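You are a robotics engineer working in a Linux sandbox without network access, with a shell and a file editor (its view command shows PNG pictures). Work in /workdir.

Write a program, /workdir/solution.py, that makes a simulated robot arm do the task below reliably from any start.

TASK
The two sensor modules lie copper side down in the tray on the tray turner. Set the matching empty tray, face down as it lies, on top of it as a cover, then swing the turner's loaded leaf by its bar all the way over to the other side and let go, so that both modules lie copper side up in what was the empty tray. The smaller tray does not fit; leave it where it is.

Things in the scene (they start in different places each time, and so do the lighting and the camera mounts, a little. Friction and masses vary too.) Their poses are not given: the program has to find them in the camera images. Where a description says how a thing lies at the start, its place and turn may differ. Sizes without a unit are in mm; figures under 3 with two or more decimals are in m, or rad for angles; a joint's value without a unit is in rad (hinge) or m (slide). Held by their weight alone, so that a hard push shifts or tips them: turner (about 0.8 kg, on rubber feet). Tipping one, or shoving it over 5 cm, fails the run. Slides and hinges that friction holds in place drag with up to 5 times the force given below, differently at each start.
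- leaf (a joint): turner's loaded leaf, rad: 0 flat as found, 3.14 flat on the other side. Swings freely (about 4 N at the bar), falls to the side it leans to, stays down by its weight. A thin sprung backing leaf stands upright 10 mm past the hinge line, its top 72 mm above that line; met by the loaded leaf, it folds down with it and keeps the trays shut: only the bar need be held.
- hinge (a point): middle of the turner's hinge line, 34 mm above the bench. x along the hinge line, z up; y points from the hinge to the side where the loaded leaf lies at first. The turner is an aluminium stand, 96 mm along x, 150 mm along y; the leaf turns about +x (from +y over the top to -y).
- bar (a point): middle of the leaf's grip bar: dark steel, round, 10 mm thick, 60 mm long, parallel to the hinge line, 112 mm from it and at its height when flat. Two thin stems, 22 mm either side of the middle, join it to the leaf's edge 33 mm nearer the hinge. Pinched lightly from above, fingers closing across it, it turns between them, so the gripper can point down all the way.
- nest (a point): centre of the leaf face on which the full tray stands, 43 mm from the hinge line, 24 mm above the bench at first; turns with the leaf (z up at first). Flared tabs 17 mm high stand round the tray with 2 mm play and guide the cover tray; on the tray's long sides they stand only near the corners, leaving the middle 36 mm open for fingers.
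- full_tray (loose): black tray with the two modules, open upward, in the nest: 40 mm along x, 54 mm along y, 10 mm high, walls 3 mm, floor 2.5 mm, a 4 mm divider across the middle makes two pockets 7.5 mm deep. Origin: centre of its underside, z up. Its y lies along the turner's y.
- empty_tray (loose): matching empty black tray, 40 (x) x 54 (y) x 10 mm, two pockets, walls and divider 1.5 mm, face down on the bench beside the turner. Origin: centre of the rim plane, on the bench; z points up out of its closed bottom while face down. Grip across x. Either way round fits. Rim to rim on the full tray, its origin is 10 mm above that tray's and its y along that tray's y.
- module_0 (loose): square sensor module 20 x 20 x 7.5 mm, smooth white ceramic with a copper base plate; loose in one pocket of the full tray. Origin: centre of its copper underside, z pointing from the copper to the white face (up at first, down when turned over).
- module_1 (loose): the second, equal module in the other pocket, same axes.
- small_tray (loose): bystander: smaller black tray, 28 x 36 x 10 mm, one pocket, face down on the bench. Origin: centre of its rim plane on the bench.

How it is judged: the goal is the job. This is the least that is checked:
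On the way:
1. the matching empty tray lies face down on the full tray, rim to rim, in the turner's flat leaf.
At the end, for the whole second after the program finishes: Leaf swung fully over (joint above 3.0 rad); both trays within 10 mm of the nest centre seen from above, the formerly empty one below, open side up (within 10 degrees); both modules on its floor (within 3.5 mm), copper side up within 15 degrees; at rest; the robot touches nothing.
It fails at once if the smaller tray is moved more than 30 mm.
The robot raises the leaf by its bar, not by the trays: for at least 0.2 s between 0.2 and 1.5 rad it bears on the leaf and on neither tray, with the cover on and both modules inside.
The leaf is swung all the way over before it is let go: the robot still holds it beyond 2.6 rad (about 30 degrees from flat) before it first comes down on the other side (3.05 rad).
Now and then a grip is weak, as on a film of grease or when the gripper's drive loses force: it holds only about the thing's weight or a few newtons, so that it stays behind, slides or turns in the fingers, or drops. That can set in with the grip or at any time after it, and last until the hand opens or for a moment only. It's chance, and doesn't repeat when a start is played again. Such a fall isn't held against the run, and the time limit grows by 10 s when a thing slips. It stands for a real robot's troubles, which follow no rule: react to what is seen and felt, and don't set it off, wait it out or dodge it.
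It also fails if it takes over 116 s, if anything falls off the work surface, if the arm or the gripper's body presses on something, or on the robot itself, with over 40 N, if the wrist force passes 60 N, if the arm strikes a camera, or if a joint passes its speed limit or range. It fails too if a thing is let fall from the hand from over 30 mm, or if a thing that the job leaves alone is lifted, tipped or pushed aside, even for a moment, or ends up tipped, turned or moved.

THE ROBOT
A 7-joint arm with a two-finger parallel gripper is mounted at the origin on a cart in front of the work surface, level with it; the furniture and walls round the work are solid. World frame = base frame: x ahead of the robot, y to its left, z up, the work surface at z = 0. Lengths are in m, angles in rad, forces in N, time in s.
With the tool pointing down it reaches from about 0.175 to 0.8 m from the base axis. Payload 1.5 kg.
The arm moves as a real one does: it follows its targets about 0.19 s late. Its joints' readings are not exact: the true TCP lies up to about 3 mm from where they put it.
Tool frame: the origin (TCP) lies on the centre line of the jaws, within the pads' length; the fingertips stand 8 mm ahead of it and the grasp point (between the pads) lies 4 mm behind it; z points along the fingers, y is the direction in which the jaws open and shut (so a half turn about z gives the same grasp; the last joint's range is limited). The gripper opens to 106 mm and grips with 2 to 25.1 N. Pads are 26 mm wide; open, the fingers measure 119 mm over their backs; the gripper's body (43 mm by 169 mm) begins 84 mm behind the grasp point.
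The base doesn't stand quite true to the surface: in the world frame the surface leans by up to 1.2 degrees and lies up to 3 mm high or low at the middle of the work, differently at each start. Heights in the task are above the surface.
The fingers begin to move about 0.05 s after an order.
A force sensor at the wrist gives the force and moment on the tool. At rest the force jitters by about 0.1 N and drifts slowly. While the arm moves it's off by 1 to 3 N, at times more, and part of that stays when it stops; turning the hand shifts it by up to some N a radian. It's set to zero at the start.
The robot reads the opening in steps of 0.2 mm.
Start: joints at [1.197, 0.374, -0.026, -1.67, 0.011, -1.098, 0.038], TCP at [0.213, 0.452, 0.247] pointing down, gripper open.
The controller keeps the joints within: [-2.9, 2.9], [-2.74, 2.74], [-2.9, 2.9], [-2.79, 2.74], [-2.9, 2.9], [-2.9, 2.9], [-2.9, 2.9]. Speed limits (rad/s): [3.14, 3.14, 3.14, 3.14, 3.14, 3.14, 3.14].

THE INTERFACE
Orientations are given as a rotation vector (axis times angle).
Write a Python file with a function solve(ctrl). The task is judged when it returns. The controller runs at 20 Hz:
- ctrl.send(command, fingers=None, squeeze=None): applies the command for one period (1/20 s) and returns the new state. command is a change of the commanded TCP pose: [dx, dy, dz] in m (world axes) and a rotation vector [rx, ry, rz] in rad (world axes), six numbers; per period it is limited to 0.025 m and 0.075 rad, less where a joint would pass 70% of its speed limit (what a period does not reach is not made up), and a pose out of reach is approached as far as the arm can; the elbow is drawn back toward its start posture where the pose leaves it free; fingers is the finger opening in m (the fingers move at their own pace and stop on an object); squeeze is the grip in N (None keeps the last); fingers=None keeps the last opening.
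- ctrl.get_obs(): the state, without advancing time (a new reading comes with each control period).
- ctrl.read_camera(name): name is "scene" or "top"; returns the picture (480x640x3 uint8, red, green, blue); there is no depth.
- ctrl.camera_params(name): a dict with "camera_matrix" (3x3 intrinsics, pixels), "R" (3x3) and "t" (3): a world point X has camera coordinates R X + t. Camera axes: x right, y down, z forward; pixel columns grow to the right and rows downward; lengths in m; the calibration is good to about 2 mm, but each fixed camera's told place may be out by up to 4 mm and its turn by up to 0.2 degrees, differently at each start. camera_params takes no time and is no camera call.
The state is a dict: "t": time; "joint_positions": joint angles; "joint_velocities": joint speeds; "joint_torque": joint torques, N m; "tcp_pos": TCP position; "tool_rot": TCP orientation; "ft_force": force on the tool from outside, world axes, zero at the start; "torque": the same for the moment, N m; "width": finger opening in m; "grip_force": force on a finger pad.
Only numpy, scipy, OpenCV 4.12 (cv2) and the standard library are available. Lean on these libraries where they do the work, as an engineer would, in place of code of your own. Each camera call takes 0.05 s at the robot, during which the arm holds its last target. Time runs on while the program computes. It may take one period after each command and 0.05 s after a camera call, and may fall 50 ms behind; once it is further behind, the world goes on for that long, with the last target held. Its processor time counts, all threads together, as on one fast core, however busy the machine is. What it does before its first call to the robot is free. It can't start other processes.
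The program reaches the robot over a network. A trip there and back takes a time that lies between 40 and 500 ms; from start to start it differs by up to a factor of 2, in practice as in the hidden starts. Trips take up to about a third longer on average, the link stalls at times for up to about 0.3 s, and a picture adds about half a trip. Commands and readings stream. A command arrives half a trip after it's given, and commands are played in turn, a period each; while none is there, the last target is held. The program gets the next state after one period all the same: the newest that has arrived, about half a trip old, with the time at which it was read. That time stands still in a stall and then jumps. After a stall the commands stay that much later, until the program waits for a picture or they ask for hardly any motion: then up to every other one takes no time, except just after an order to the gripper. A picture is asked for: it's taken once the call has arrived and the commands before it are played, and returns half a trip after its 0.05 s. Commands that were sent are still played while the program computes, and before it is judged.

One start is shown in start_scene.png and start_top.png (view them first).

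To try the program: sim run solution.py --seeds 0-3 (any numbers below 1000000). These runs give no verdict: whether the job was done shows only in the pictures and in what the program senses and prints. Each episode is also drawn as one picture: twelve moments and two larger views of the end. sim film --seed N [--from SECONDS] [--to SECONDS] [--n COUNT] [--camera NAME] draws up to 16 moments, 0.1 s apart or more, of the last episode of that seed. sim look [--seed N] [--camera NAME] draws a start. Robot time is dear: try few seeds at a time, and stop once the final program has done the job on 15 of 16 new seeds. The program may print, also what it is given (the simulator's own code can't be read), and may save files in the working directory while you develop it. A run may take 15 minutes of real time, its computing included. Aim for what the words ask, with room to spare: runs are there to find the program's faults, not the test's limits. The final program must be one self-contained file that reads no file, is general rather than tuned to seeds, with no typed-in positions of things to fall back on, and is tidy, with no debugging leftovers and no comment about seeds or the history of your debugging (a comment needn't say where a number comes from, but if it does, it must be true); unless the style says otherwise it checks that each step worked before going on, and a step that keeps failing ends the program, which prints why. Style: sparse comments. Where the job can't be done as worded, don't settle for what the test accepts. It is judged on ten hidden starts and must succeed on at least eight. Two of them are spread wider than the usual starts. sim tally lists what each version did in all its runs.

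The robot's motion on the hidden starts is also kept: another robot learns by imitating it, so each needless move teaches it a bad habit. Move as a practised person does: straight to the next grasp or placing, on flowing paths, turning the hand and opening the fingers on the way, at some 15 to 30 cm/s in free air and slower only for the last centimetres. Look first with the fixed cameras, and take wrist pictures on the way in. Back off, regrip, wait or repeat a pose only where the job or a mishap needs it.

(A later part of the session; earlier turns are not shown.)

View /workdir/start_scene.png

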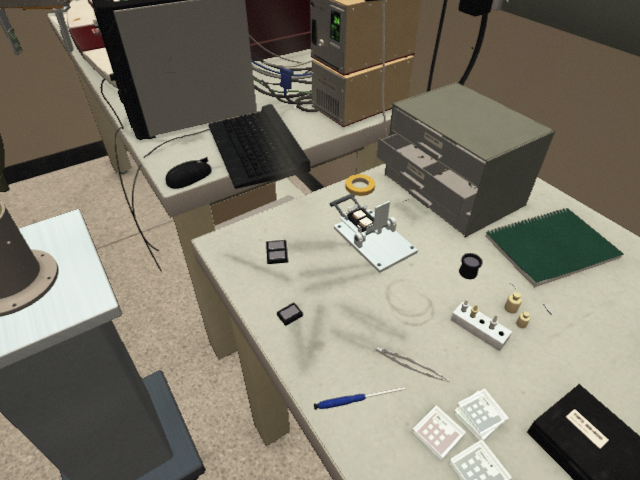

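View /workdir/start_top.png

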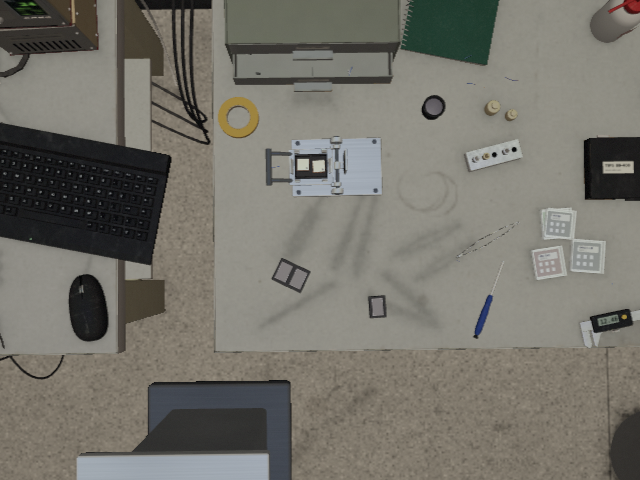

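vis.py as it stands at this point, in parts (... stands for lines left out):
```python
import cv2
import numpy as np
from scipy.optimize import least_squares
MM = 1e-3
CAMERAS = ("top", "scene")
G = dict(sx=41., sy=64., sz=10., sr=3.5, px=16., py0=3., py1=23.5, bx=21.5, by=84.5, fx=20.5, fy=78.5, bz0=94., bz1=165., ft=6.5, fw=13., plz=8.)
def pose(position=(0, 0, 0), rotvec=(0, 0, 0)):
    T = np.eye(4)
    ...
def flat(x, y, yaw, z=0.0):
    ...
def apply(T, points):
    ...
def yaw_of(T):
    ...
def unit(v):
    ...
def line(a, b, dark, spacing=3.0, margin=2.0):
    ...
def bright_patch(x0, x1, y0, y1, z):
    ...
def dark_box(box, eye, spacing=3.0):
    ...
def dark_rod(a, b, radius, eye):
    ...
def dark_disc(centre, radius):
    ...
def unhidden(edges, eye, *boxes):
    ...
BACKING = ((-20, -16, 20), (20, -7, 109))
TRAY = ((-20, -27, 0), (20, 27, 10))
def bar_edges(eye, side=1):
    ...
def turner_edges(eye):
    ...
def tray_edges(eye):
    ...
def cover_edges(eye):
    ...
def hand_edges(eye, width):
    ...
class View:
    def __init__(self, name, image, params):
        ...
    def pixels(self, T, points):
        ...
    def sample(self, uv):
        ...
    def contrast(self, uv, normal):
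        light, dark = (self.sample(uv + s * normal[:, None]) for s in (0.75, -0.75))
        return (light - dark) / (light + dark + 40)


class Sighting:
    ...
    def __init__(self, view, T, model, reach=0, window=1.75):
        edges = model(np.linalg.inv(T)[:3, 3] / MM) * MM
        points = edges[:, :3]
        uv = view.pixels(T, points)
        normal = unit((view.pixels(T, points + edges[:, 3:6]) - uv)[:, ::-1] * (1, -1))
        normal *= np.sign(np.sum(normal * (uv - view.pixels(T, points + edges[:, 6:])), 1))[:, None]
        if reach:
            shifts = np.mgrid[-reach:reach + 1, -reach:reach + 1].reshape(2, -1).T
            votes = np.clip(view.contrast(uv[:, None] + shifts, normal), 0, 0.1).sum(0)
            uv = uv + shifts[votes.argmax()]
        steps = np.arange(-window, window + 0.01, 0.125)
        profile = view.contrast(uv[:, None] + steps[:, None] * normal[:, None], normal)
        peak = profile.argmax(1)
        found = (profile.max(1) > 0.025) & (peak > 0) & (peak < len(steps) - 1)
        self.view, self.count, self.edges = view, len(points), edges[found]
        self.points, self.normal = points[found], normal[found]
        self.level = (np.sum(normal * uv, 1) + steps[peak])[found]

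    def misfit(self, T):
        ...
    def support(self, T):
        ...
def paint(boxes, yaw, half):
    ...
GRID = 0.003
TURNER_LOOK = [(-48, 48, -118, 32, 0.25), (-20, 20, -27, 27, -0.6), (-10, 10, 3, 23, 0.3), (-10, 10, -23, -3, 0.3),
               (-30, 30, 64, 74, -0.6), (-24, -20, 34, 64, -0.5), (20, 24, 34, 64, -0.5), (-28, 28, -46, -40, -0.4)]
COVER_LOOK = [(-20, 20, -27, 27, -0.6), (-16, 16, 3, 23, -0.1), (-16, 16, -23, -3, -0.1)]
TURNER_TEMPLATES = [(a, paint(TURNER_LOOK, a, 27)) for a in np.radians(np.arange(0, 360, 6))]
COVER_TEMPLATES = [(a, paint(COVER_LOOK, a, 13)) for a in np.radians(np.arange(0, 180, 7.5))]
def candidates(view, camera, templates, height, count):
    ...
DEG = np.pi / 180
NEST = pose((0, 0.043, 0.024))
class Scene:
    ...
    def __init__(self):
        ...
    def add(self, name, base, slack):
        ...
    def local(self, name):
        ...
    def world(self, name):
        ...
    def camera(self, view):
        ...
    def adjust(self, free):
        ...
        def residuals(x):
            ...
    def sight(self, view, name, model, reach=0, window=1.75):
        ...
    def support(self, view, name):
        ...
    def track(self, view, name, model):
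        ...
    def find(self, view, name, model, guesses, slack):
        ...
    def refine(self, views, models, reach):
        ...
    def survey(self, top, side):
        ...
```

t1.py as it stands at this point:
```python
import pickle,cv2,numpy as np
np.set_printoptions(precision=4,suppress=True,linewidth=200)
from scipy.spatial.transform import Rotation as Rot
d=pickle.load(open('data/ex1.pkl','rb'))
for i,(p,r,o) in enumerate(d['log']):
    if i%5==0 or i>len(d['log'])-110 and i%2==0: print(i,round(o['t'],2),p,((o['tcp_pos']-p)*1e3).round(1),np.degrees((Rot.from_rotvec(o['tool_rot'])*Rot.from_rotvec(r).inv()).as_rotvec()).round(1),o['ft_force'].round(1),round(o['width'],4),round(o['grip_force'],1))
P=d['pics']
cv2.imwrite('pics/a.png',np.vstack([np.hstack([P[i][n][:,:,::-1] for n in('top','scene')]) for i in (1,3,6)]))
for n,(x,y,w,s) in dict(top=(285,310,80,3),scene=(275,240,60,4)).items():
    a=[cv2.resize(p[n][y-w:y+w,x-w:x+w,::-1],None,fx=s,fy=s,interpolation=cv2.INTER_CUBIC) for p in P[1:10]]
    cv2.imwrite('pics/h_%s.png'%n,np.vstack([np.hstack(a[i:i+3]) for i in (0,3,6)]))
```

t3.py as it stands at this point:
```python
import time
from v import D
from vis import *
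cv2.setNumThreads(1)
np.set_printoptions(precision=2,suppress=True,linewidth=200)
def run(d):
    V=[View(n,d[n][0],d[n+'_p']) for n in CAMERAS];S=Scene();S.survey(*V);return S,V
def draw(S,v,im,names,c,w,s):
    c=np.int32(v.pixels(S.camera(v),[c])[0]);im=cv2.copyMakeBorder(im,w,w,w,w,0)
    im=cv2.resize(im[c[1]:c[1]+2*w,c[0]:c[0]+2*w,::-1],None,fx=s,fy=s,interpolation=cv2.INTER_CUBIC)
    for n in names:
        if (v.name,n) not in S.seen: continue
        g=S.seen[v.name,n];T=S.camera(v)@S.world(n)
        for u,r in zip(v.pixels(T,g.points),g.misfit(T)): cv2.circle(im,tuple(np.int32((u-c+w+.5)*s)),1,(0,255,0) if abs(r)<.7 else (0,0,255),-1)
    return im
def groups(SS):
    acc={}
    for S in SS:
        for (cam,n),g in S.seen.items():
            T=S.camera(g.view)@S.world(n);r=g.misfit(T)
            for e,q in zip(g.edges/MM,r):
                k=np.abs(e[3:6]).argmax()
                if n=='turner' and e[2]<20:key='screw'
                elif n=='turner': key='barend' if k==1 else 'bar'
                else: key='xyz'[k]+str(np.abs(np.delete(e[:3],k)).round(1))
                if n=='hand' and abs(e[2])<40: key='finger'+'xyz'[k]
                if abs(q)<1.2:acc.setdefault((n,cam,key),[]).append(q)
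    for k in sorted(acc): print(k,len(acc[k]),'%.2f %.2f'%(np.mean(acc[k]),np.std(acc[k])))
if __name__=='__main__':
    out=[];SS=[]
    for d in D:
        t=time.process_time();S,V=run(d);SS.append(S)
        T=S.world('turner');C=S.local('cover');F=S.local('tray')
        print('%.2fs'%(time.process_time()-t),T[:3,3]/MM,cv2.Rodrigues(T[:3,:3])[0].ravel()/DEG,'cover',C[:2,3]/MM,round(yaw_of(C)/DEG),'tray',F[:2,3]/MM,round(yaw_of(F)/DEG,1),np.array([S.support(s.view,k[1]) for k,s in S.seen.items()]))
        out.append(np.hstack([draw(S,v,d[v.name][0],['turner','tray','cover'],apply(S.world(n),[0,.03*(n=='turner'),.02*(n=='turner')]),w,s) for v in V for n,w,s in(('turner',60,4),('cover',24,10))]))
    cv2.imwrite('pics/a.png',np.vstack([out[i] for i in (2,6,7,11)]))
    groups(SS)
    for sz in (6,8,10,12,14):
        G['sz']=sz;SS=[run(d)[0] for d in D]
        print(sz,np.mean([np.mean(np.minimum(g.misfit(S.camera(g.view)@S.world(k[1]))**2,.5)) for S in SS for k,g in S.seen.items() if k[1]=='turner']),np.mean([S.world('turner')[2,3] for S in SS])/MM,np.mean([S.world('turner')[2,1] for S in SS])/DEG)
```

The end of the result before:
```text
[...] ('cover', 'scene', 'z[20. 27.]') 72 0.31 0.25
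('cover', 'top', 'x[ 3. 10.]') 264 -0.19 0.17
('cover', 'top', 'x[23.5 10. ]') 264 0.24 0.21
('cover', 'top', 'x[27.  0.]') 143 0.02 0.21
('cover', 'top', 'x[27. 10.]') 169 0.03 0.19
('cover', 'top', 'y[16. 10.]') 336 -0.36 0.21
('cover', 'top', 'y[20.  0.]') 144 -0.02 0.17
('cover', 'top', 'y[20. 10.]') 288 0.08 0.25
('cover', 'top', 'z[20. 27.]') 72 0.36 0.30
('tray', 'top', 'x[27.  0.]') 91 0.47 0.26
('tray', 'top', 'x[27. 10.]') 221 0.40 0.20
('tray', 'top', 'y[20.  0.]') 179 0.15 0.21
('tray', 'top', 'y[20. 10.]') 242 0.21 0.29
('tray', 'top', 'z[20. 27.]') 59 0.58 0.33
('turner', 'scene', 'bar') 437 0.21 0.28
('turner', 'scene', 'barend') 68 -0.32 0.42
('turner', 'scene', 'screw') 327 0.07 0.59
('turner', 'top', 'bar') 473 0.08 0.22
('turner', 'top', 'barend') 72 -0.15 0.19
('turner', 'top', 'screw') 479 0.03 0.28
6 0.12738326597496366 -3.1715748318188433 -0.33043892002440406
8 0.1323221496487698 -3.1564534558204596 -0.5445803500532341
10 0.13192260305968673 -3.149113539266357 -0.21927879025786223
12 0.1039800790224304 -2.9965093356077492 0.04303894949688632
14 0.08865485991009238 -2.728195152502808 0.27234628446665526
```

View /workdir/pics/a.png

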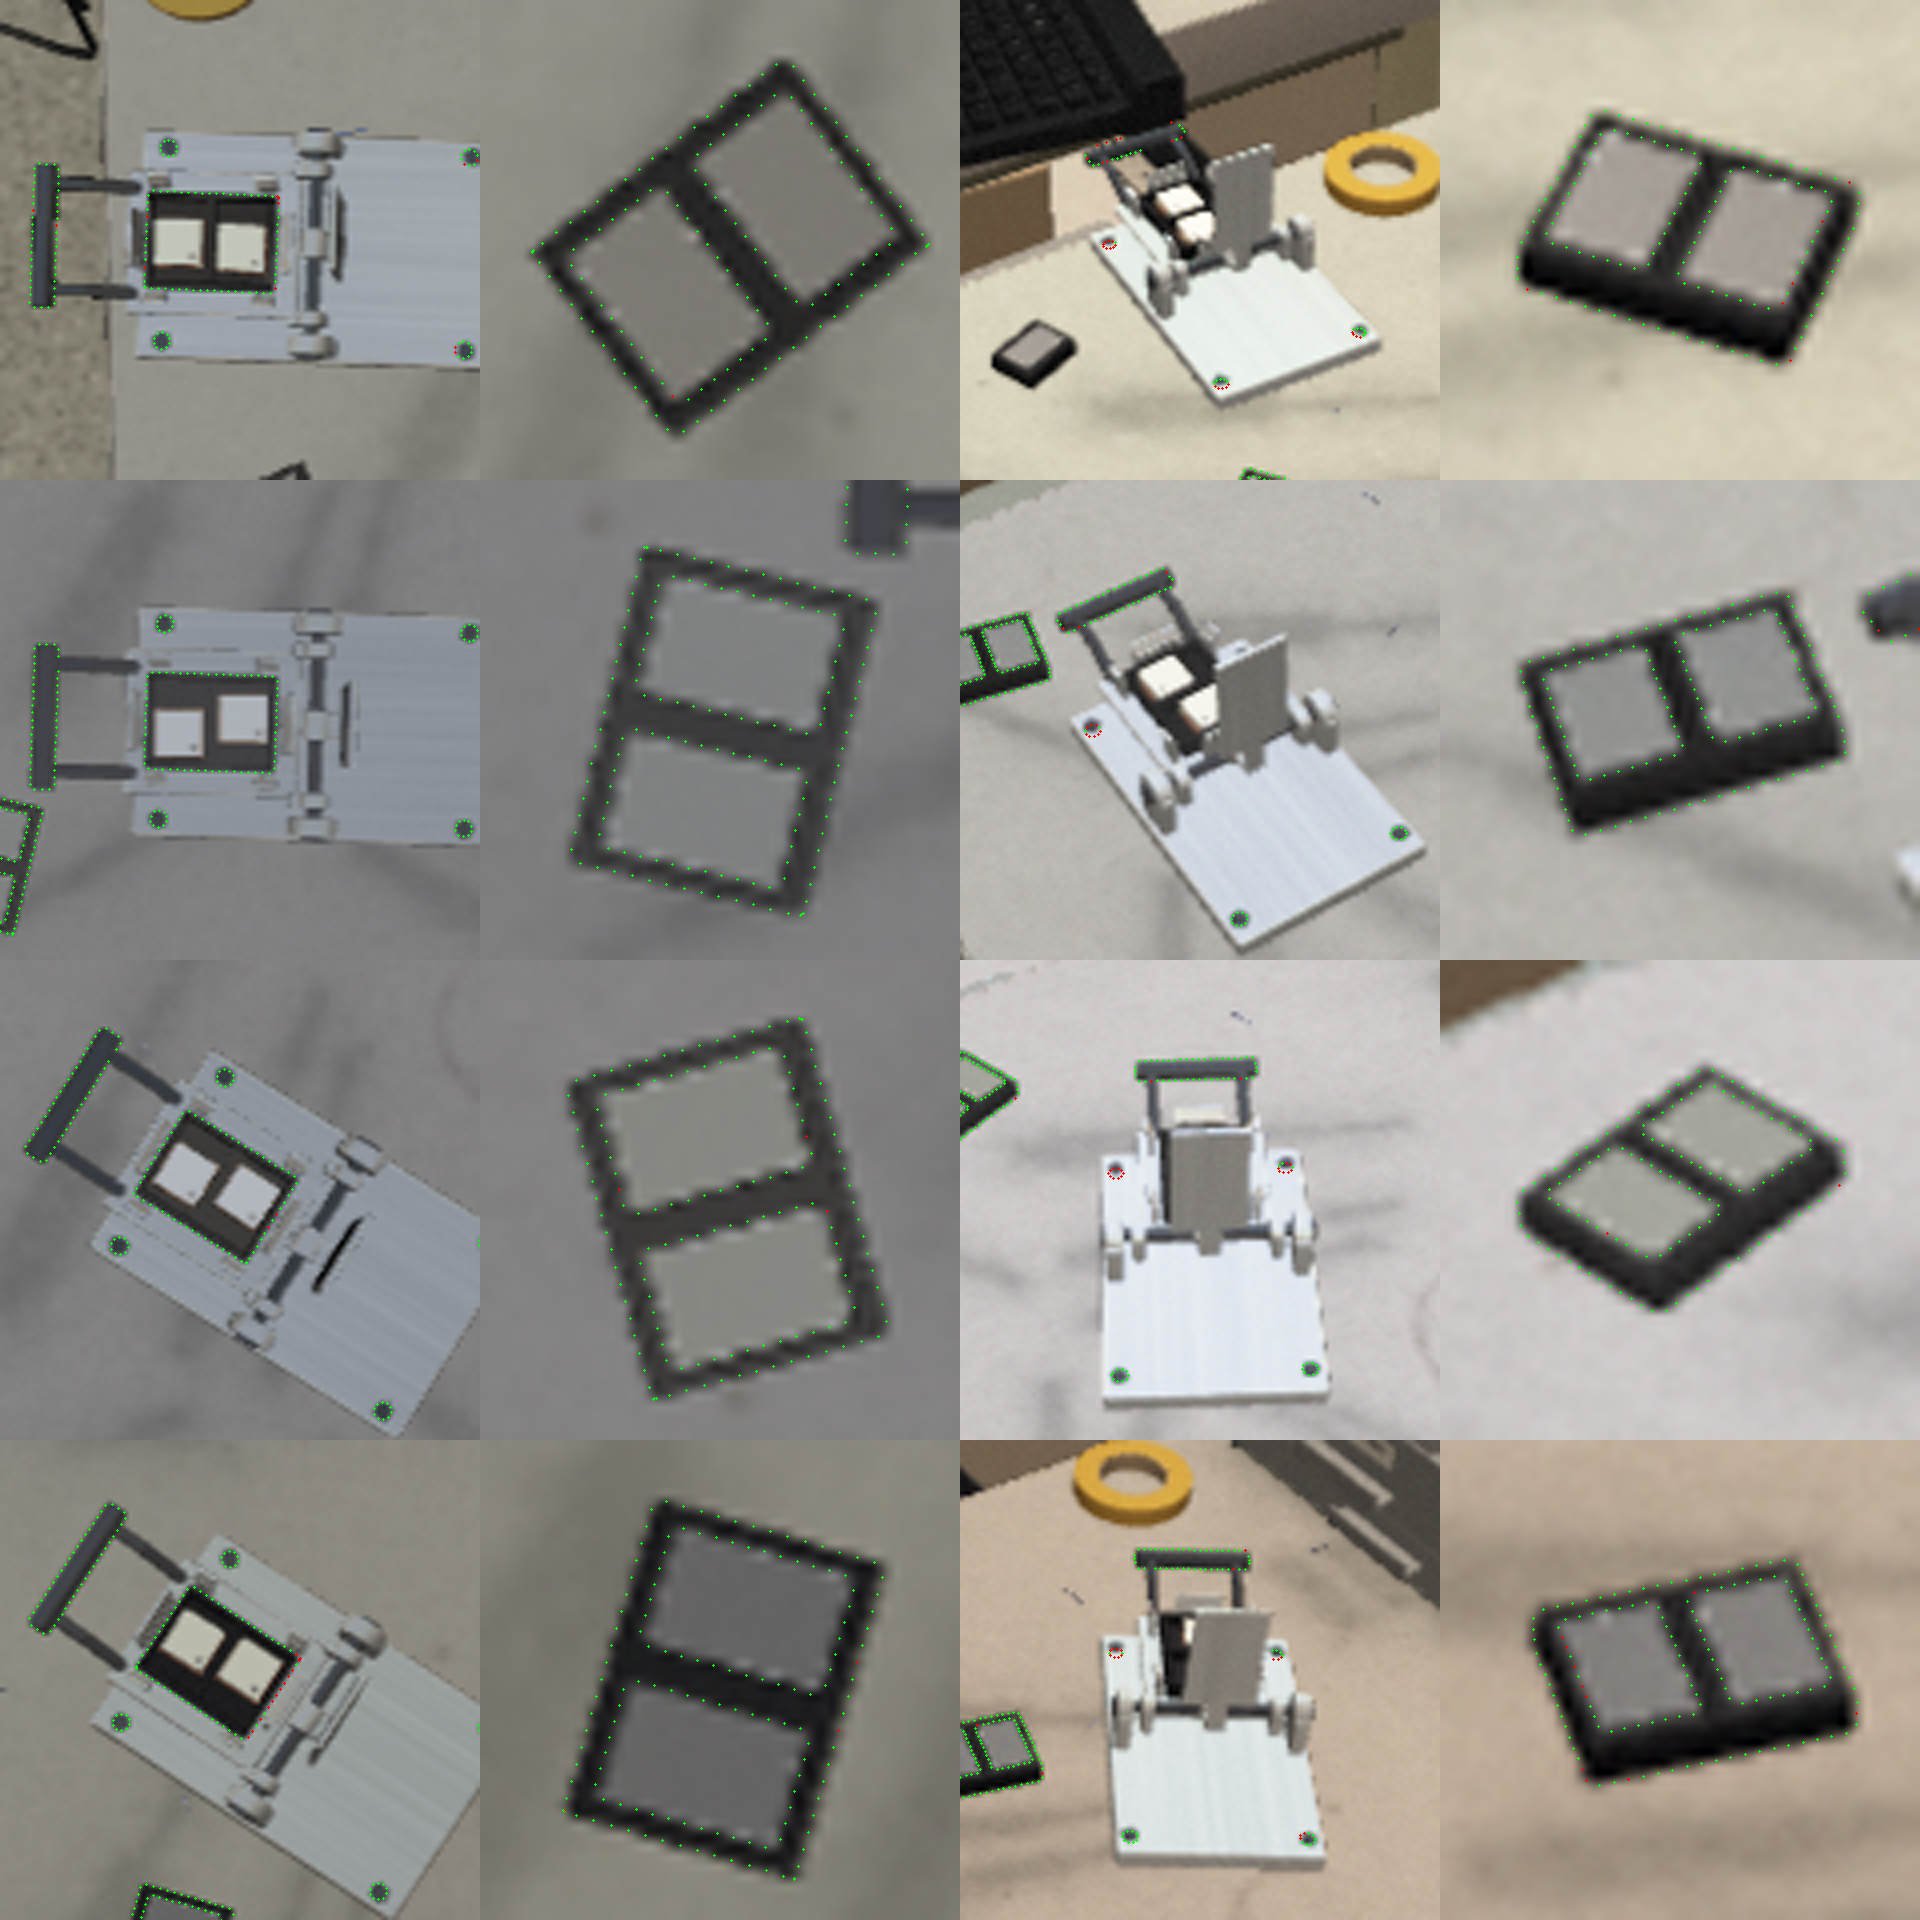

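```bash
cd /workdir; python3 - <<'E'
s=open('vis.py').read()
s=s.replace("return (light - dark) / (light + dark + 40)","return light - dark")
s=s.replace("normal), 0, 0.1)","normal), 0, 25)").replace("> 0.025)","> 6)").replace("sz=10.","sz=13.5").replace("px=16.,","px=15.5,").replace("py1=23.5","py1=23.7")
open('vis.py','w').write(s)
E
sed -i 's/for sz in (6,8,10,12,14)/for sz in (12,13,14,15)/' t3.py; python3 t3.py
cat > t4.py <<'E'
from t3 import *
import pickle
d=pickle.load(open('data/ex1.pkl','rb'))
def go(verbose):
  SS=[];out=[]
  for p in d['pics'][1:]:
    S=Scene();S.survey(*[View(n,d['pics'][0][n],d['cp'][n]) for n in CAMERAS])
    o=p['obs'];V=[View(n,p[n],d['cp'][n]) for n in CAMERAS]
    t=time.process_time()
    S.add('hand',pose(o['tcp_pos'],o['tool_rot'])@pose(rotvec=(np.pi,0,0)),[.0005]*3+[.3*DEG]*3)
    S.refine(V,{'hand':lambda e:hand_edges(e,o['width'])},9)
    T=S.world('turner');q=apply(np.linalg.inv(T),[.38,-.2,0])
    if verbose:print('%.2f'%(time.process_time()-t),T[:3,3]/MM,S.world('cover')[:3,3]/MM,'bench z %.1f'%(-q[2]/MM),S.fix['hand'],S.support(V[0],'hand'),S.support(V[1],'hand'))
    SS.append(S);out.append(np.vstack([draw(S,v,p[v.name],['hand'],o['tcp_pos']+[0,0,.09],80,3) for v in V]))
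  cv2.imwrite('pics/a.png',np.hstack(out[:4]))
  return SS
for z in (163,164,165,166,167,168):
    G['bz1']=z;SS=go(0);print(z,np.mean([np.mean(np.minimum(g.misfit(S.camera(g.view)@S.world(k[1]))**2,.5)) for S in SS for k,g in S.seen.items() if k==('scene','hand')]),np.std([S.world('cover')[:3,3]/MM for S in SS],0))
G['bz1']=165
SS=go(1)
for S in SS:S.seen={k:v for k,v in S.seen.items() if k[1]=='hand'}
groups(SS)
E
python3 t4.py
```

```text
0.7644368538640616
0.32s [ 543.36 -338.64    0.79] [ 0.51  0.23 -9.36] cover [-99.91 198.97] 171 tray [-0.16 43.59] -0.3 [1.   1.   0.99 0.92 0.99]
0.33s [ 640.64 -250.94   -4.21] [-0.07  0.25 -4.91] cover [-181.63  -26.14] 113 tray [-0.16 43.06] 0.4 [1.   0.97 1.   0.89 1.  ]
0.32s [ 578.5  -157.22   -2.53] [ 0.99 -0.17 -3.52] cover [ -56.43 -153.79] 39 tray [-0.03 42.84] -0.1 [0.98 0.97 1.   0.61 1.  ]
0.28s [ 626.06 -270.52   -0.61] [-0.32 -0.93 15.03] cover [-86.11 178.75] 142 tray [-0.09 42.94] 0.2 [1.   0.96 0.99 0.88 0.99]
0.29s [ 566.18 -262.54   -2.  ] [ -0.16  -0.03 -28.02] cover [ -93.02 -199.97] 121 tray [-0.08 42.84] 0.1 [0.99 0.99 1.   0.98 1.  ]
0.28s [ 631.14 -250.04   -2.2 ] [ 0.83 -0.41  8.03] cover [-124.59  -12.56] 137 tray [-0.08 42.98] 0.2 [0.97 0.94 1.   0.92 1.  ]
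0.28s [ 460.72 -306.71    2.51] [-0.05  0.6  -0.45] cover [-60.8  137.91] 79 tray [-0.03 43.18] -0.3 [0.98 1.   0.99 0.93 1.  ]
0.29s [ 498.35 -321.82   -1.16] [  0.62  -0.04 -33.05] cover [-123.16  129.03] 138 tray [-0.16 43.36] 0.3 [0.99 0.99 1.   0.97 1.  ]
0.30s [ 611.12 -251.5    -1.38] [ 0.09  0.35 20.16] cover [-149.32 -142.45] 29 tray [ 0.   43.56] -0.3 [0.97 0.94 1.   0.91 1.  ]
0.30s [ 457.21 -233.53   -1.6 ] [ 0.1   0.32 -2.11] cover [  11.74 -151.35] 136 tray [ 0.2  42.92] 0.1 [0.99 0.93 1.   0.95 1.  ]
0.29s [ 493.22 -316.57    0.45] [ 0.23  0.38 -5.32] cover [-72.46 130.59] 152 tray [ 0.08 42.73] 0.6 [0.99 1.   1.   0.93 1.  ]
0.27s [ 608.67 -307.25   -3.73] [ -0.52  -0.67 -33.02] cover [-111.47   -7.41] 107 tray [-0.31 43.1 ] -0.2 [1.   1.   1.   0.98 0.99]
('cover', 'scene', 'x[ 3. 10.]') 240 -0.17 0.20
('cover', 'scene', 'x[23.7 10. ]') 240 -0.16 0.24
('cover', 'scene', 'x[27.  0.]') 156 0.12 0.18
('cover', 'scene', 'x[27. 10.]') 156 0.03 0.17
('cover', 'scene', 'y[15.5 10. ]') 335 -0.18 0.17
('cover', 'scene', 'y[20.  0.]') 198 0.15 0.18
('cover', 'scene', 'y[20. 10.]') 234 0.15 0.14
('cover', 'scene', 'z[20. 27.]') 72 0.11 0.17
('cover', 'top', 'x[ 3. 10.]') 240 -0.27 0.16
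('cover', 'top', 'x[23.7 10. ]') 240 -0.04 0.18
('cover', 'top', 'x[27.  0.]') 143 -0.06 0.16
('cover', 'top', 'x[27. 10.]') 169 -0.05 0.17
('cover', 'top', 'y[15.5 10. ]') 336 -0.24 0.16
('cover', 'top', 'y[20.  0.]') 162 -0.09 0.16
('cover', 'top', 'y[20. 10.]') 270 -0.04 0.20
('cover', 'top', 'z[20. 27.]') 72 0.26 0.26
('tray', 'top', 'x[27.  0.]') 91 0.27 0.22
('tray', 'top', 'x[27. 10.]') 221 0.27 0.20
('tray', 'top', 'y[20.  0.]') 180 0.04 0.20
('tray', 'top', 'y[20. 10.]') 248 0.04 0.30
('tray', 'top', 'z[20. 27.]') 62 0.35 0.23
('turner', 'scene', 'bar') 436 0.09 0.24
('turner', 'scene', 'barend') 65 -0.50 0.38
('turner', 'scene', 'screw') 387 -0.03 0.23
('turner', 'top', 'bar') 471 -0.04 0.21
('turner', 'top', 'barend') 72 -0.20 0.17
('turner', 'top', 'screw') 480 -0.11 0.18
12 0.08802200822799022 -1.5430989233797514 -0.012495256204209835
13 0.0692272981407588 -1.4689222352209679 0.13413619086133327
14 0.06355970709001683 -1.2681323565315343 0.2634817699747928
15 0.06484158068502653 -1.1688506308862714 0.4070144641455114
0.7644368538640616
163 0.07176481807577341 [0.45 0.29 0.77]
164 0.06774422332513143 [0.48 0.35 0.68]
165 0.06604535607372541 [0.49 0.36 0.58]
166 0.06662518463167447 [0.5  0.38 0.47]
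167 0.07280077062818302 [0.51 0.44 0.39]
168 0.0769917180607103 [0.73 1.23 0.91]
0.09 [ 625.91 -268.59    1.17] [ 496.54 -118.29   -1.52] bench z -3.2 [ 0.05 -0.15 -0.15  0.27  0.83 -0.3 ] 0.55 1.0
0.09 [ 624.96 -268.07   -0.41] [ 495.62 -117.7    -3.36] bench z -4.9 [ 0.16 -0.16  0.07  0.58  0.27 -2.15] 0.6875 0.9863945578231292
0.09 [ 625.62 -268.37   -0.45] [ 496.24 -118.06   -3.35] bench z -4.9 [ 0.22 -0.06  0.07  0.2   0.74 -1.77] 0.8875 0.9225806451612903
0.09 [ 626.03 -268.19   -0.69] [ 496.43 -118.09   -3.25] bench z -4.9 [ 0.17  0.1   0.06 -0.31  0.53 -1.03] 0.9125 0.9054054054054054
0.10 [ 624.4  -268.95   -0.38] [ 494.9  -118.82   -2.7 ] bench z -4.1 [-0.04  0.18  0.01 -0.65  0.19 -0.7 ] 0.5875 0.9803921568627451
0.09 [ 625.35 -268.94    0.24] [ 495.95 -118.59   -2.46] bench z -4.1 [-0.02 -0.16 -0.09  0.72 -0.24  0.49] 0.5375 0.9664429530201343
0.11 [ 625.83 -268.25    0.25] [ 496.41 -117.89   -2.52] bench z -4.3 [ 0.07 -0.15 -0.07  0.24  0.58 -0.13] 0.4875 1.0
0.10 [ 625.62 -268.12    0.51] [ 496.19 -117.84   -2.16] bench z -3.9 [ 0.08 -0.16 -0.07  0.17  0.64 -0.35] 0.55 1.0
0.10 [ 625.73 -268.07    0.32] [ 496.3  -117.78   -2.34] bench z -4.1 [ 0.08 -0.16 -0.05  0.1   0.61 -0.15] 0.5625 1.0
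('hand', 'scene', 'fingerx') 182 0.01 0.19
('hand', 'scene', 'fingery') 30 0.14 0.25
('hand', 'scene', 'fingerz') 542 0.04 0.31
('hand', 'scene', 'x[ 84.5 165. ]') 56 0.00 0.27
('hand', 'scene', 'y[ 21.5 165. ]') 140 0.08 0.33
('hand', 'top', 'x[ 78.5 165. ]') 175 0.06 0.29
('hand', 'top', 'y[ 20.5 165. ]') 320 -0.07 0.40
```

```bash
cd /workdir; cat > solution.py <<'E'
"""Cover the full tray in the turner with the matching empty tray, then swing the leaf over by its bar."""
from functools import partial

import cv2
import numpy as np
from scipy.interpolate import BSpline
from scipy.optimize import least_squares

MM = 1e-3
DEG = np.pi / 180
PERIOD = 0.05
CAMERAS = ("top", "scene")
START_TCP = (0.213, 0.452, 0.247)
ATTEMPTS = 4

# The turner's frame has the hinge's axes, with its origin on the bench below the hinge.
HINGE_Z = 0.034
BAR_RADIUS = 0.112
NEST_Y = 0.043
NEST_Z = 0.024
TRAY_HEIGHT = 0.010
TRAY_WIDTH = 0.040
BAR_WIDTH = 0.010

COVER_GRIP_Z = 0.0105  # TCP above the cover's rim
BAR_GRIP_Z = -0.008  # TCP above the bar's axis
CLEAR_Z = 0.064  # TCP height at which fingers and cover pass over all but the backing leaf
COVER_OPENING = 0.052
BAR_OPENING = 0.026
COVER_SQUEEZE = 6.0
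BAR_SQUEEZE = 10.0


class Failure(Exception):
    """The job cannot go on."""


class Mishap(Exception):
    """A step went wrong and can be tried again."""


def pose(position=(0, 0, 0), rotvec=(0, 0, 0)):
    T = np.eye(4)
    T[:3, :3] = cv2.Rodrigues(np.array(rotvec, float))[0]
    T[:3, 3] = position
    return T


def flat(x, y, z, yaw=0.0):
    return pose((x, y, z), (0, 0, yaw))


def apply(T, points):
    return np.asarray(points) @ T[:3, :3].T + T[:3, 3]


def yaw_of(T):
    return np.arctan2(T[1, 0], T[0, 0])


def half_turn_near(angle, reference):
    return angle + np.pi * np.round((reference - angle) / np.pi)


def unit(v):
    return v / (np.linalg.norm(v, axis=-1, keepdims=True) + 1e-12)


# Edge models, in mm, as seen from a point `eye`. A row holds a point, the edge's direction and its darker side.

def line(a, b, dark, spacing=3.0):
    a, b = np.array(a, float), np.array(b, float)
    length = np.linalg.norm(b - a)
    s = np.linspace(2, length - 2, max(2, round(length / spacing)))
    directions = np.r_[unit(b - a), unit(np.array(dark, float))]
    return np.hstack([a + s[:, None] * directions[:3], np.tile(directions, (len(s), 1))])


def bright_patch(x, y0, y1, z):
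    return np.vstack([line((-x, y0, z), (x, y0, z), (0, -1, 0)), line((-x, y1, z), (x, y1, z), (0, 1, 0)),
                      line((-x, y0, z), (-x, y1, z), (-1, 0, 0)), line((x, y0, z), (x, y1, z), (1, 0, 0))])


def dark_box(box, eye, spacing=3.0):
    box = np.array(box, float)
    facing = np.array([eye < box[0], eye > box[1]])
    rows = []
    for i, j in ((0, 1), (0, 2), (1, 2)):
        for si, sj in np.ndindex(2, 2):
            if facing[si, i] != facing[sj, j]:
                ends = box.copy()
                ends[:, i], ends[:, j] = box[si, i], box[sj, j]
                rows.append(line(*ends, box.mean(0) - ends.mean(0), spacing))
    return np.vstack(rows)


def dark_disc(centre, radius):
    a = np.arange(10) * np.pi / 5
    out = np.c_[np.cos(a), np.sin(a), 0 * a]
    return np.hstack([centre + radius * out, np.cross((0, 0, 1), out), -out])


def unhidden(edges, eye, *boxes):
    for box in boxes:
        t = (np.array(box)[:, None] - edges[:, :3]) / (eye - edges[:, :3])
        edges = edges[t.max(0).min(1) < np.maximum(t.min(0).max(1), 0)]
    return edges


def bar_edges(eye, side=1):
    a, b = np.array([(-30.5, 112 * side, 34), (30.5, 112 * side, 34)])
    flank = 5 * unit(np.cross(b - a, eye - a))
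    return np.vstack([line(a + flank, b + flank, -flank), line(a - flank, b - flank, flank),
                      line(a - flank, a + flank, b - a), line(b - flank, b + flank, a - b)])


def turner_edges(eye):
    screws = np.vstack([dark_disc((x, y, 13.5), 3.6) for x in (-41, 41) for y in (-64, 64)])
    backing, leaf, posts = ((-20, -16, 20), (20, -7, 109)), ((-31, 0, 18), (31, 80, 41)), ((-48, -10, 14), (48, 10, 44))
    return np.vstack([unhidden(screws, eye, backing, leaf, posts), unhidden(bar_edges(eye), eye, backing)])


def tray_edges(eye):
    return dark_box(((-20, -27, 0), (20, 27, 10)), eye)


def panel_edges(_eye):
    return np.vstack([bright_patch(15.2, 3.3, 23.6, 10), bright_patch(15.2, -23.6, -3.3, 10)])


def cover_edges(eye):
    return np.vstack([tray_edges(eye), panel_edges(eye)])


def hand_edges(eye, width):
    if eye[2] > 2 * np.hypot(*eye[:2]):
        lid = bright_patch(20.5, -78.5, 78.5, 165.5)
        return lid[np.abs(lid[:, 1]) > 40]
    lid = bright_patch(21.5, -84.5, 84.5, 165.5)
    lid = lid[np.sum(lid[:, 6:] * (eye - lid[:, :3]), 1) > 100]
    gap = width / MM / 2
    left, right = ((-13, gap, -8), (13, gap + 6.5, 90)), ((-13, -gap - 6.5, -8), (13, -gap, 90))
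    body = ((-25, -88, 80), (25, 88, 165))
    fingers = np.vstack([unhidden(dark_box(a, eye, 2), eye, b, body) for a, b in ((left, right), (right, left))])
    return np.vstack([lid[::2], fingers[fingers[:, 2] < 34]])


# Plan-view templates, painted from rectangles (x0, x1, y0, y1 in mm, log brightness against the bench).

GRID = 0.003


def templates(rectangles, half, angles):
    fine, result = 4, []
    for yaw in angles:
        canvas = np.zeros(((2 * half + 1) * fine,) * 2, np.float32)
        for x0, x1, y0, y1, shade in rectangles:
            corners = np.array([(x0, y0), (x1, y0), (x1, y1), (x0, y1)]) @ flat(0, 0, 0, yaw)[:2, :2].T
            cv2.fillConvexPoly(canvas, np.int32(np.round(corners * MM / GRID * fine + (len(canvas) - 1) / 2)), shade)
        result.append((yaw, cv2.resize(canvas, (2 * half + 1,) * 2, interpolation=cv2.INTER_AREA)))
    return result


NEST_TEMPLATES = templates(
    [(-48, 48, -118, 32, 0.25), (-20, 20, -27, 27, -0.6), (-10, 10, 3, 23, 0.3), (-10, 10, -23, -3, 0.3),
     (-30, 30, 64, 74, -0.6), (-24, -20, 34, 64, -0.5), (20, 24, 34, 64, -0.5), (-28, 28, -46, -40, -0.4)],
    27, np.arange(0, 360, 6) * DEG)
COVER_TEMPLATES = templates(
    [(-20, 20, -27, 27, -0.6), (-16, 16, 3, 23, -0.1), (-16, 16, -23, -3, -0.1)], 13, np.arange(0, 180, 7.5) * DEG)


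class View:
    def __init__(self, ctrl, name):
        params = ctrl.camera_params(name)
        self.name = name
        self.gray = cv2.cvtColor(ctrl.read_camera(name), cv2.COLOR_RGB2GRAY).astype(np.float32)
        self.K = np.array(params["camera_matrix"])
        self.T = np.eye(4)
        self.T[:3, :3], self.T[:3, 3] = params["R"], params["t"]

    def pixels(self, T, points):
        q = apply(T, points) @ self.K.T
        return q[..., :2] / q[..., 2:]

    def sample(self, uv):
        uv = uv.astype(np.float32)
        return cv2.remap(self.gray, uv[..., 0], uv[..., 1], cv2.INTER_CUBIC, borderMode=cv2.BORDER_REPLICATE)

    def contrast(self, uv, normal):
        return self.sample(uv + 0.75 * normal[:, None]) - self.sample(uv - 0.75 * normal[:, None])

    def candidates(self, camera, bank, height, count):
        """Best template matches at a given height within the arm's reach, as poses in the world."""
        xs, ys = np.arange(0.12, 0.88, GRID), np.arange(-0.8, 0.2, GRID)
        plan = self.sample(self.pixels(camera, np.dstack([*np.meshgrid(xs, ys), np.full((len(ys), len(xs)), height)])))
        plan = np.clip(plan, 0, 255)
        bench = cv2.medianBlur(plan.astype(np.uint8), 61).astype(np.float32)
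        plan = np.clip(np.log((plan + 10) / (bench + 10)), -0.6, 0.3)
        scores = np.array([cv2.matchTemplate(plan, template, cv2.TM_CCOEFF_NORMED) for _, template in bank])
        best, half = scores.max(0), len(bank[0][1]) // 2
        for _ in range(count):
            col, row = cv2.minMaxLoc(best)[3]
            yield flat(xs[col + half], ys[row + half], height, bank[scores[:, row, col].argmax()][0])
            cv2.circle(best, (col, row), 5, -1, -1)


class Sighting:
    """Edges of a model, at pose T in a camera's frame, paired with the edges in that camera's picture."""

    def __init__(self, view, T, model, reach=0, window=1.75):
        edges = model(np.linalg.inv(T)[:3, 3] / MM) * MM
        points = edges[:, :3]
        uv = view.pixels(T, points)
        normal = unit((view.pixels(T, points + edges[:, 3:6]) - uv)[:, ::-1] * (1, -1))
        normal *= np.sign(np.sum(normal * (uv - view.pixels(T, points + edges[:, 6:])), 1))[:, None]
        shifts = np.mgrid[-reach:reach + 1, -reach:reach + 1].reshape(2, -1).T
        votes = np.clip(view.contrast(uv[:, None] + shifts, normal), 0, 25).sum(0)
        uv = uv + shifts[votes.argmax()]
        steps = np.arange(-window, window + 0.01, 0.125)
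        profile = view.contrast(uv[:, None] + steps[:, None] * normal[:, None], normal)
        peak = profile.argmax(1)
        found = (profile.max(1) > 6) & (peak > 0) & (peak < len(steps) - 1)
        self.view, self.count = view, len(points)
        self.points, self.normal = points[found], normal[found]
        self.level = (np.sum(normal * uv, 1) + steps[peak])[found]

    def misfit(self, T):
        return np.sum(self.normal * self.view.pixels(T, self.points), 1) - self.level

    def support(self, T):
        return np.sum(np.abs(self.misfit(T)) < 0.7) / self.count


class Scene:
    """Joint estimate of the cameras' errors and the things' poses; sightings of the hand tie it to the arm."""

    def __init__(self):
        self.base, self.slack, self.fix, self.seen = {}, {}, {}, {}
        for name in CAMERAS:
            self.add(name, np.eye(4), [0.003] * 3 + [0.15 * DEG] * 3)

    def add(self, name, base, slack):
        self.base[name], self.slack[name], self.fix[name] = base, np.array(slack), np.zeros(6)
        self.forget(name)

    def forget(self, name):
        self.seen = {key: sighting for key, sighting in self.seen.items() if key[1] != name}

    def local(self, name):
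        fix = self.fix[name] * self.slack[name]
        return self.base[name] @ pose(fix[:3], fix[3:])

    def world(self, name):
        return self.local("turner") @ self.local(name) if name in ("tray", "cover") else self.local(name)

    def camera(self, view):
        return self.local(view.name) @ view.T

    def adjust(self, free):
        pairs = [(key, sighting) for key, sighting in self.seen.items() if set(key) & set(free)]

        def residuals(x):
            self.fix.update(zip(free, x.reshape(-1, 6)))
            frames = {name: self.world(name) for name in self.base}
            r = np.concatenate([s.misfit(frames[cam] @ s.view.T @ frames[name]) for (cam, name), s in pairs])
            return np.r_[1.5 * r / np.hypot(1, r / 0.8), x]

        start = np.concatenate([self.fix[name] for name in free])
        residuals(least_squares(residuals, start, method="lm", x_scale=1.0, ftol=1e-2, max_nfev=8 * len(start)).x)

    def sight(self, view, name, model, reach=0, window=1.75):
        self.seen[view.name, name] = Sighting(view, self.camera(view) @ self.world(name), model, reach, window)

    def support(self, view, name):
        return self.seen[view.name, name].support(self.camera(view) @ self.world(name))

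    def track(self, view, name, model, reach=2):
        for search in ((reach, 2.5), (0, 1.75)):
            self.sight(view, name, model, *search)
            self.adjust([name])
        return self.support(view, name)

    def find(self, view, name, model, guesses, slack):
        for guess in guesses:
            self.add(name, guess, slack)
            if self.track(view, name, model) > 0.65:
                return True
        return False

    def refine(self, views, models):
        for reach in (9, 0):
            for view in views:
                for name, model in models.items():
                    self.sight(view, name, model, reach)
            self.adjust(list(self.base))

    def cover_guesses(self, top, height):
        to_turner = np.linalg.inv(self.world("turner"))
        for guess in top.candidates(self.camera(top), COVER_TEMPLATES, height + TRAY_HEIGHT, 8):
            guess = to_turner @ guess
            yield flat(*guess[:2, 3], height, yaw_of(guess))

    def survey(self, top, side):
        nests = top.candidates(top.T, NEST_TEMPLATES, HINGE_Z, 5)
        turners = (nest @ flat(0, -NEST_Y, -HINGE_Z) for nest in nests)
        if not self.find(top, "turner", turner_edges, turners, [0.02, 0.02, 0.004, 0.7 * DEG, 0.7 * DEG, 0.2]):
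            raise Failure("the turner is not to be seen")
        self.add("tray", flat(0, NEST_Y, NEST_Z), [0.001, 0.001, 0, 0, 0, 0.02])
        self.track(top, "tray", tray_edges)
        beside = (g for g in self.cover_guesses(top, 0) if np.any(np.abs(g[:2, 3]) > (0.048, 0.075)))
        if not self.find(top, "cover", cover_edges, beside, [0.02, 0.02, 0, 0, 0, 0.2]):
            raise Failure("the empty tray is not to be seen")
        self.refine([side], {"turner": turner_edges, "cover": cover_edges})

    def register_hand(self, views, hand, width):
        self.add("hand", hand, [0.0005] * 3 + [0.3 * DEG] * 3)
        self.refine(views, {"hand": partial(hand_edges, width=width)})
        if min(self.support(view, "hand") for view in views) < 0.25:
            raise Mishap("the hand was not recognised in the pictures")

    def cover_is_seated(self, top):
        self.add("cover", flat(0, NEST_Y, NEST_Z + TRAY_HEIGHT), [0.005, 0.005, 0, 0, 0, 0.1])
        support = self.track(top, "cover", panel_edges, reach=3)
        cover = self.local("cover")
        print('seat', support, (cover[:2, 3] - (0, NEST_Y)) / MM, yaw_of(cover) / DEG)  #DEV
        return support > 0.6 and np.abs(cover[:2, 3] - (0, NEST_Y)).max() < 0.0026 and abs(yaw_of(cover)) < 6 * DEG

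    def relocate_cover(self, top, side):
        """Find a cover that got away; it may lie raised or aslant on the turner."""
        guesses = self.cover_guesses(top, 0.015)
        if not self.find(top, "cover", cover_edges, guesses, [0.02, 0.02, 0.02, 0.2, 0.2, 0.2]):
            raise Failure("the cover is not to be seen lying face down")
        base, tried = self.local("cover"), []
        ray = np.linalg.inv(self.camera(top) @ self.world("cover"))[:3, 3]
        for rise in np.arange(-0.017, 0.028, 0.002):
            guess = base @ pose(ray / ray[2] * rise)
            T = self.camera(side) @ self.world("turner") @ guess
            tried.append((Sighting(side, T, cover_edges).support(T), guess))
        self.add("cover", max(tried, key=lambda t: t[0])[1], [0.005, 0.005, 0.005, 0.2, 0.2, 0.1])
        for _ in range(3):
            for view in (top, side):
                self.sight(view, "cover", cover_edges)
            self.adjust(["cover"])


# A hand state is (x, y, z, tilt about x, tilt about y, yaw), with the fingers pointing down.

def hand_frame(state):
    return pose(state[:3], (*state[3:5], 0)) @ flat(0, 0, 0, state[5])


def curve(points):
    """A dense path from the first to the last point that rounds the corners at the others."""
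    degree = min(2, len(points) - 1)
    knots = np.r_[[0] * degree, np.linspace(0, 1, len(points) - degree + 1), [1] * degree]
    return BSpline(knots, np.array(points), degree)(np.linspace(0, 1, 300))


def timed(path, speed, landing):
    """Resample a path by periods, easing in and out, and slowing to `landing` speed for the last centimetre."""
    acceleration, turn_rate = 0.7, 1.25
    steps = np.diff(path, axis=0)
    moves = np.linalg.norm(steps[:, :3], axis=1)
    ds = np.maximum(moves, np.linalg.norm(steps[:, 3:], axis=1) * speed / turn_rate) + 1e-9
    bend = np.r_[0, np.linalg.norm(np.diff(steps[:, :3] / ds[:, None], axis=0), axis=1) / ds[1:], 0]
    s = np.r_[0, np.cumsum(ds)]
    limit = np.minimum(speed ** 2, acceleration / (bend + 1e-9))
    if landing:
        limit[s > s[-1] - 0.01] = landing ** 2
    limit[[0, -1]] = 0
    ramp = 2 * acceleration * s
    limit = np.minimum.accumulate(limit - ramp) + ramp
    limit = np.minimum.accumulate((limit + ramp)[::-1])[::-1] - ramp
    v = np.sqrt(np.maximum(limit, 1e-8))
    t = np.r_[0, np.cumsum(2 * ds / (v[1:] + v[:-1]))]
    ticks = np.linspace(0, t[-1], int(t[-1] / PERIOD) + 2)[1:]
    return np.column_stack([np.interp(ticks, t, column) for column in path.T])


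class Arm:
    def __init__(self, ctrl):
        self.ctrl = ctrl
        self.obs = ctrl.get_obs()
        self.state = np.r_[START_TCP, 0, 0, yaw_of(self.measured())]
        self.held = None

    def measured(self):
        return pose(self.obs["tcp_pos"], self.obs["tool_rot"]) @ pose(rotvec=(np.pi, 0, 0))

    def step(self, state, **grip):
        turn = cv2.Rodrigues(hand_frame(state)[:3, :3] @ hand_frame(self.state)[:3, :3].T)[0].ravel()
        self.obs = self.ctrl.send(np.r_[state[:3] - self.state[:3], turn], **grip)
        self.state = state
        if self.held and self.obs["width"] < self.held[1] - 0.005:
            raise Mishap(f"the {self.held[0]} slipped out of the fingers")

    def follow(self, path, speed=0.27, landing=None, **grip):
        for state in timed(path, speed, landing):
            self.step(state, **grip)

    def move(self, *points, **options):
        self.follow(curve([self.state, *points]), **options)

    def hold(self, seconds, until=lambda: False, **grip):
        for _ in range(round(seconds / PERIOD)):
            self.step(self.state, **grip)
            if until():
                return True
        return False

    def look(self, *names):
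        views = [View(self.ctrl, name) for name in names]
        self.obs = self.ctrl.get_obs()
        return views

    def grip(self, thing, width, squeeze):
        def closed():
            return abs(self.obs["width"] - width) < 0.003 and self.obs["grip_force"] > 0.6 * squeeze

        self.hold(0.15)
        if not self.hold(1.5, closed, fingers=0.0, squeeze=squeeze):
            raise Mishap(f"no firm grip on the {thing}")
        self.held = thing, width

    def release(self, opening):
        self.held = None
        if not self.hold(2.0, lambda: self.obs["width"] > opening - 0.006, fingers=opening):
            raise Failure("the fingers do not open")


class Job:
    def __init__(self, ctrl):
        self.arm = Arm(ctrl)
        self.scene = Scene()

    def at(self, x, y, z, yaw, up=None):
        """Hand state for a place and yaw in the turner's frame, square to the bench or to the axis `up`."""
        turner = self.scene.world("turner")
        up = turner[:3, 2] if up is None else up
        return np.r_[apply(turner, (x, y, z)), -up[1], up[0], yaw + yaw_of(turner)]

    def here(self):
        turner = self.scene.world("turner")
        return np.r_[apply(np.linalg.inv(turner), self.arm.state[:3]), self.arm.state[5] - yaw_of(turner)]

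    def wrist_neutral(self, x, y):
        point = self.at(x, y, 0, 0)
        return np.arctan2(point[1], point[0]) - point[5]

    def cover_yaws(self):
        """Hand yaws for picking and placing that need least turning and keep the last joint in range."""
        cover = self.scene.local("cover")
        place = half_turn_near(np.pi / 2, self.wrist_neutral(0, NEST_Y))
        neutral = self.wrist_neutral(*cover[:2, 3])
        pick = half_turn_near(yaw_of(cover) + np.pi / 2, np.clip(place, neutral - 35 * DEG, neutral + 35 * DEG))
        return pick, place

    def cover_grasp(self, yaw):
        cover = self.scene.local("cover")
        yaw = half_turn_near(yaw_of(cover) + np.pi / 2, yaw)
        return self.at(*apply(cover, (0, 0, COVER_GRIP_Z)), yaw, self.scene.world("cover")[:3, 2])

    def register(self):
        self.arm.hold(0.25)
        views = self.arm.look(*CAMERAS)
        hand = self.arm.measured()
        print('bias', (hand[:3, 3] - self.arm.state[:3]) / MM, cv2.Rodrigues(hand[:3, :3] @ hand_frame(self.arm.state)[:3, :3].T)[0].ravel() / DEG)  #DEV
        self.arm.state = np.r_[hand[:3, 3], self.arm.state[3:]]
        before = self.scene.world("tray")[:3, 3]  #DEV
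        self.scene.register_hand(views, hand, self.arm.obs["width"])
        print('reg', (self.scene.world("tray")[:3, 3] - before) / MM, [round(self.scene.support(v, "hand"), 2) for v in views], self.scene.fix['hand'].round(1))  #DEV

    def fetch_cover(self):
        arm, yaw = self.arm, self.cover_yaws()[0]
        cover = self.scene.local("cover")
        hover = self.at(*cover[:2, 3], max(CLEAR_Z, cover[2, 3] + 0.035), yaw)
        route = [np.r_[hover[:2], 0.17, hover[3:]], hover]
        if arm.state[1] > 0.2:
            # Keep near the base while passing the desk beside the bench.
            route.insert(0, np.r_[arm.state[0] + 0.05, 0.12, 0.22, 0, 0, 0.6 * arm.state[5] + 0.4 * hover[5]])
        arm.move(*route, fingers=COVER_OPENING)
        self.register()
        grasp = self.cover_grasp(yaw)
        arm.move(grasp + (0, 0, 0.03, 0, 0, 0), grasp, speed=0.15, landing=0.05)
        arm.grip("cover", TRAY_WIDTH, COVER_SQUEEZE)

    def carry_route(self, x, y, yaw):
        """Corner points from the hand to a place over the nest, swerving round the backing leaf if need be."""
        x0, y0, z0, yaw0 = self.here()
        z = max(CLEAR_Z, z0 + 0.015) + 0.004
        for swerve in np.arange(0, 0.2, 0.01):
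            via = ((x0 + x) / 2 + np.copysign(swerve, x0), max((y0 + y) / 2, -0.01))
            route = [(x0, y0, z - 0.02, yaw0), (x0, y0, z + 0.004, yaw0), (*via, z, (yaw0 + yaw) / 2), (x, y, z, yaw)]
            path = curve([(x0, y0, z0, yaw0), *route, route[-1]])
            gap = np.hypot(np.maximum(np.abs(path[:, 0]) - 0.018, 0), path[:, 1] + 0.011)
            if gap.min() > min(0.046, gap[0] - 0.002):
                break
        return [self.at(*point) for point in route]

    def place_cover(self):
        arm, tray = self.arm, self.scene.local("tray")
        yaw = half_turn_near(yaw_of(tray) + np.pi / 2, self.cover_yaws()[1])
        x, y, z = apply(tray, (0, 0, TRAY_HEIGHT + COVER_GRIP_Z))
        arm.move(*self.carry_route(x, y, yaw), self.at(x, y, z + 0.014, yaw), speed=0.22)
        self.register()
        arm.move(self.at(x, y, z + 0.009, yaw), self.at(x, y, z, yaw), landing=0.03)
        arm.hold(0.2)
        arm.release(COVER_OPENING)
        bar_yaw = half_turn_near(0, self.wrist_neutral(0, BAR_RADIUS))
        # The hand turns only part of the way, so that its body leaves the nest in view.
        arm.move(self.at(x, y, CLEAR_Z + 0.005, yaw), self.at(0, BAR_RADIUS, CLEAR_Z, 0.75 * yaw + 0.25 * bar_yaw))
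        arm.hold(0.1)
        if not self.scene.cover_is_seated(*arm.look("top")):
            raise Mishap("the cover is not seated on the full tray")

    def on_arc(self, angle, yaw):
        return self.at(0, BAR_RADIUS * np.cos(angle), HINGE_Z + BAR_GRIP_Z + BAR_RADIUS * np.sin(angle), yaw)

    def swing_leaf(self):
        arm = self.arm
        yaw = half_turn_near(0, self.wrist_neutral(0, BAR_RADIUS))
        over = self.at(0, BAR_RADIUS, CLEAR_Z - 0.004, yaw)
        arm.move(over, self.at(0, BAR_RADIUS, 0.05, yaw), self.on_arc(0, yaw), landing=0.07, fingers=BAR_OPENING)
        arm.grip("bar", BAR_WIDTH, BAR_SQUEEZE)
        arm.follow(np.array([self.on_arc(a, yaw) for a in np.linspace(0, np.pi, 120)]), speed=0.14, landing=0.04)
        arm.hold(0.2)
        arm.release(BAR_OPENING)
        arm.move(self.at(0, -BAR_RADIUS, 0.1, yaw))
        arm.hold(0.1)
        arm.look(*CAMERAS)

    def run(self):
        self.scene.survey(*self.arm.look(*CAMERAS))
        self.fetch_cover()
        self.place_cover()
        self.swing_leaf()


def solve(ctrl):
    try:
        Job(ctrl).run()
        print("done")
    except (Failure, Mishap) as failure:
        print(f"stopped: {failure}")
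E
cat > wrap.txt <<'E'

_solve = solve
def solve(ctrl):
    import pickle, traceback
    np.set_printoptions(precision=2, suppress=True)
    class Rec:
        def __init__(s): s.log=[]; s.pics=[]; s.p=np.array(START_TCP); s.f=None
        def send(s,c,**k):
            o=ctrl.send(c,**k); s.p=s.p+c[:3]; s.f=k.get('fingers',s.f); s.log.append((s.p,s.f,o)); return o
        def get_obs(s): return ctrl.get_obs()
        def camera_params(s,n): return ctrl.camera_params(n)
        def read_camera(s,n):
            im=ctrl.read_camera(n); s.pics.append((n,im,ctrl.get_obs(),len(s.log))); return im
    r=Rec()
    try: _solve(r)
    except Exception: traceback.print_exc(); print(traceback.format_exc())
    cp={n:ctrl.camera_params(n) for n in CAMERAS}
    tag='%06d'%(abs(cp['top']['t'][0]*1e9)%1e6)
    print('tag',tag)
    pickle.dump(dict(log=r.log,pics=r.pics,cp=cp),open('data/r%s.pkl'%tag,'wb'))
E
cat > lg.py <<'E'
import pickle,sys,numpy as np
np.set_printoptions(precision=1,suppress=True,linewidth=200)
d=pickle.load(open('data/r%s.pkl'%sys.argv[1],'rb'));a,b,k=map(float,sys.argv[2:5])
for i,(p,f,o) in enumerate(d['log']):
    if a<=o['t']<=b and i%k==0: print(i,'%.2f'%o['t'],p*1e3,o['tcp_pos']*1e3,'F',o['ft_force'],f,'%.1f %.1f'%(o['width']*1e3,o['grip_force']),'j7 %.2f'%o['joint_positions'][6])
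E
cat solution.py wrap.txt > dev.py; sim run dev.py --seeds 3
```

```text
seed 3: ran (8.55 s, 0.23 s of it while the program computed)
  peaks (forces smoothed over 0.04 s; joint_speed as a share of its limit): {'wrist_N': 1.4, 'joint_speed': 0.24}
  printed:
    bias [ 0.37  0.28 -0.46] [-0.   -0.    0.01]
    reg [-1.32  2.21 -0.05] [np.float64(1.0), np.float64(0.75)] [ 0.1  0.1 -0.   0.4  0.9 -1. ]
    stopped: the cover slipped out of the fingers
    tag 422210
seed 3 drawn, picture: /workdir/pics/film_14_3.png
1 run
```

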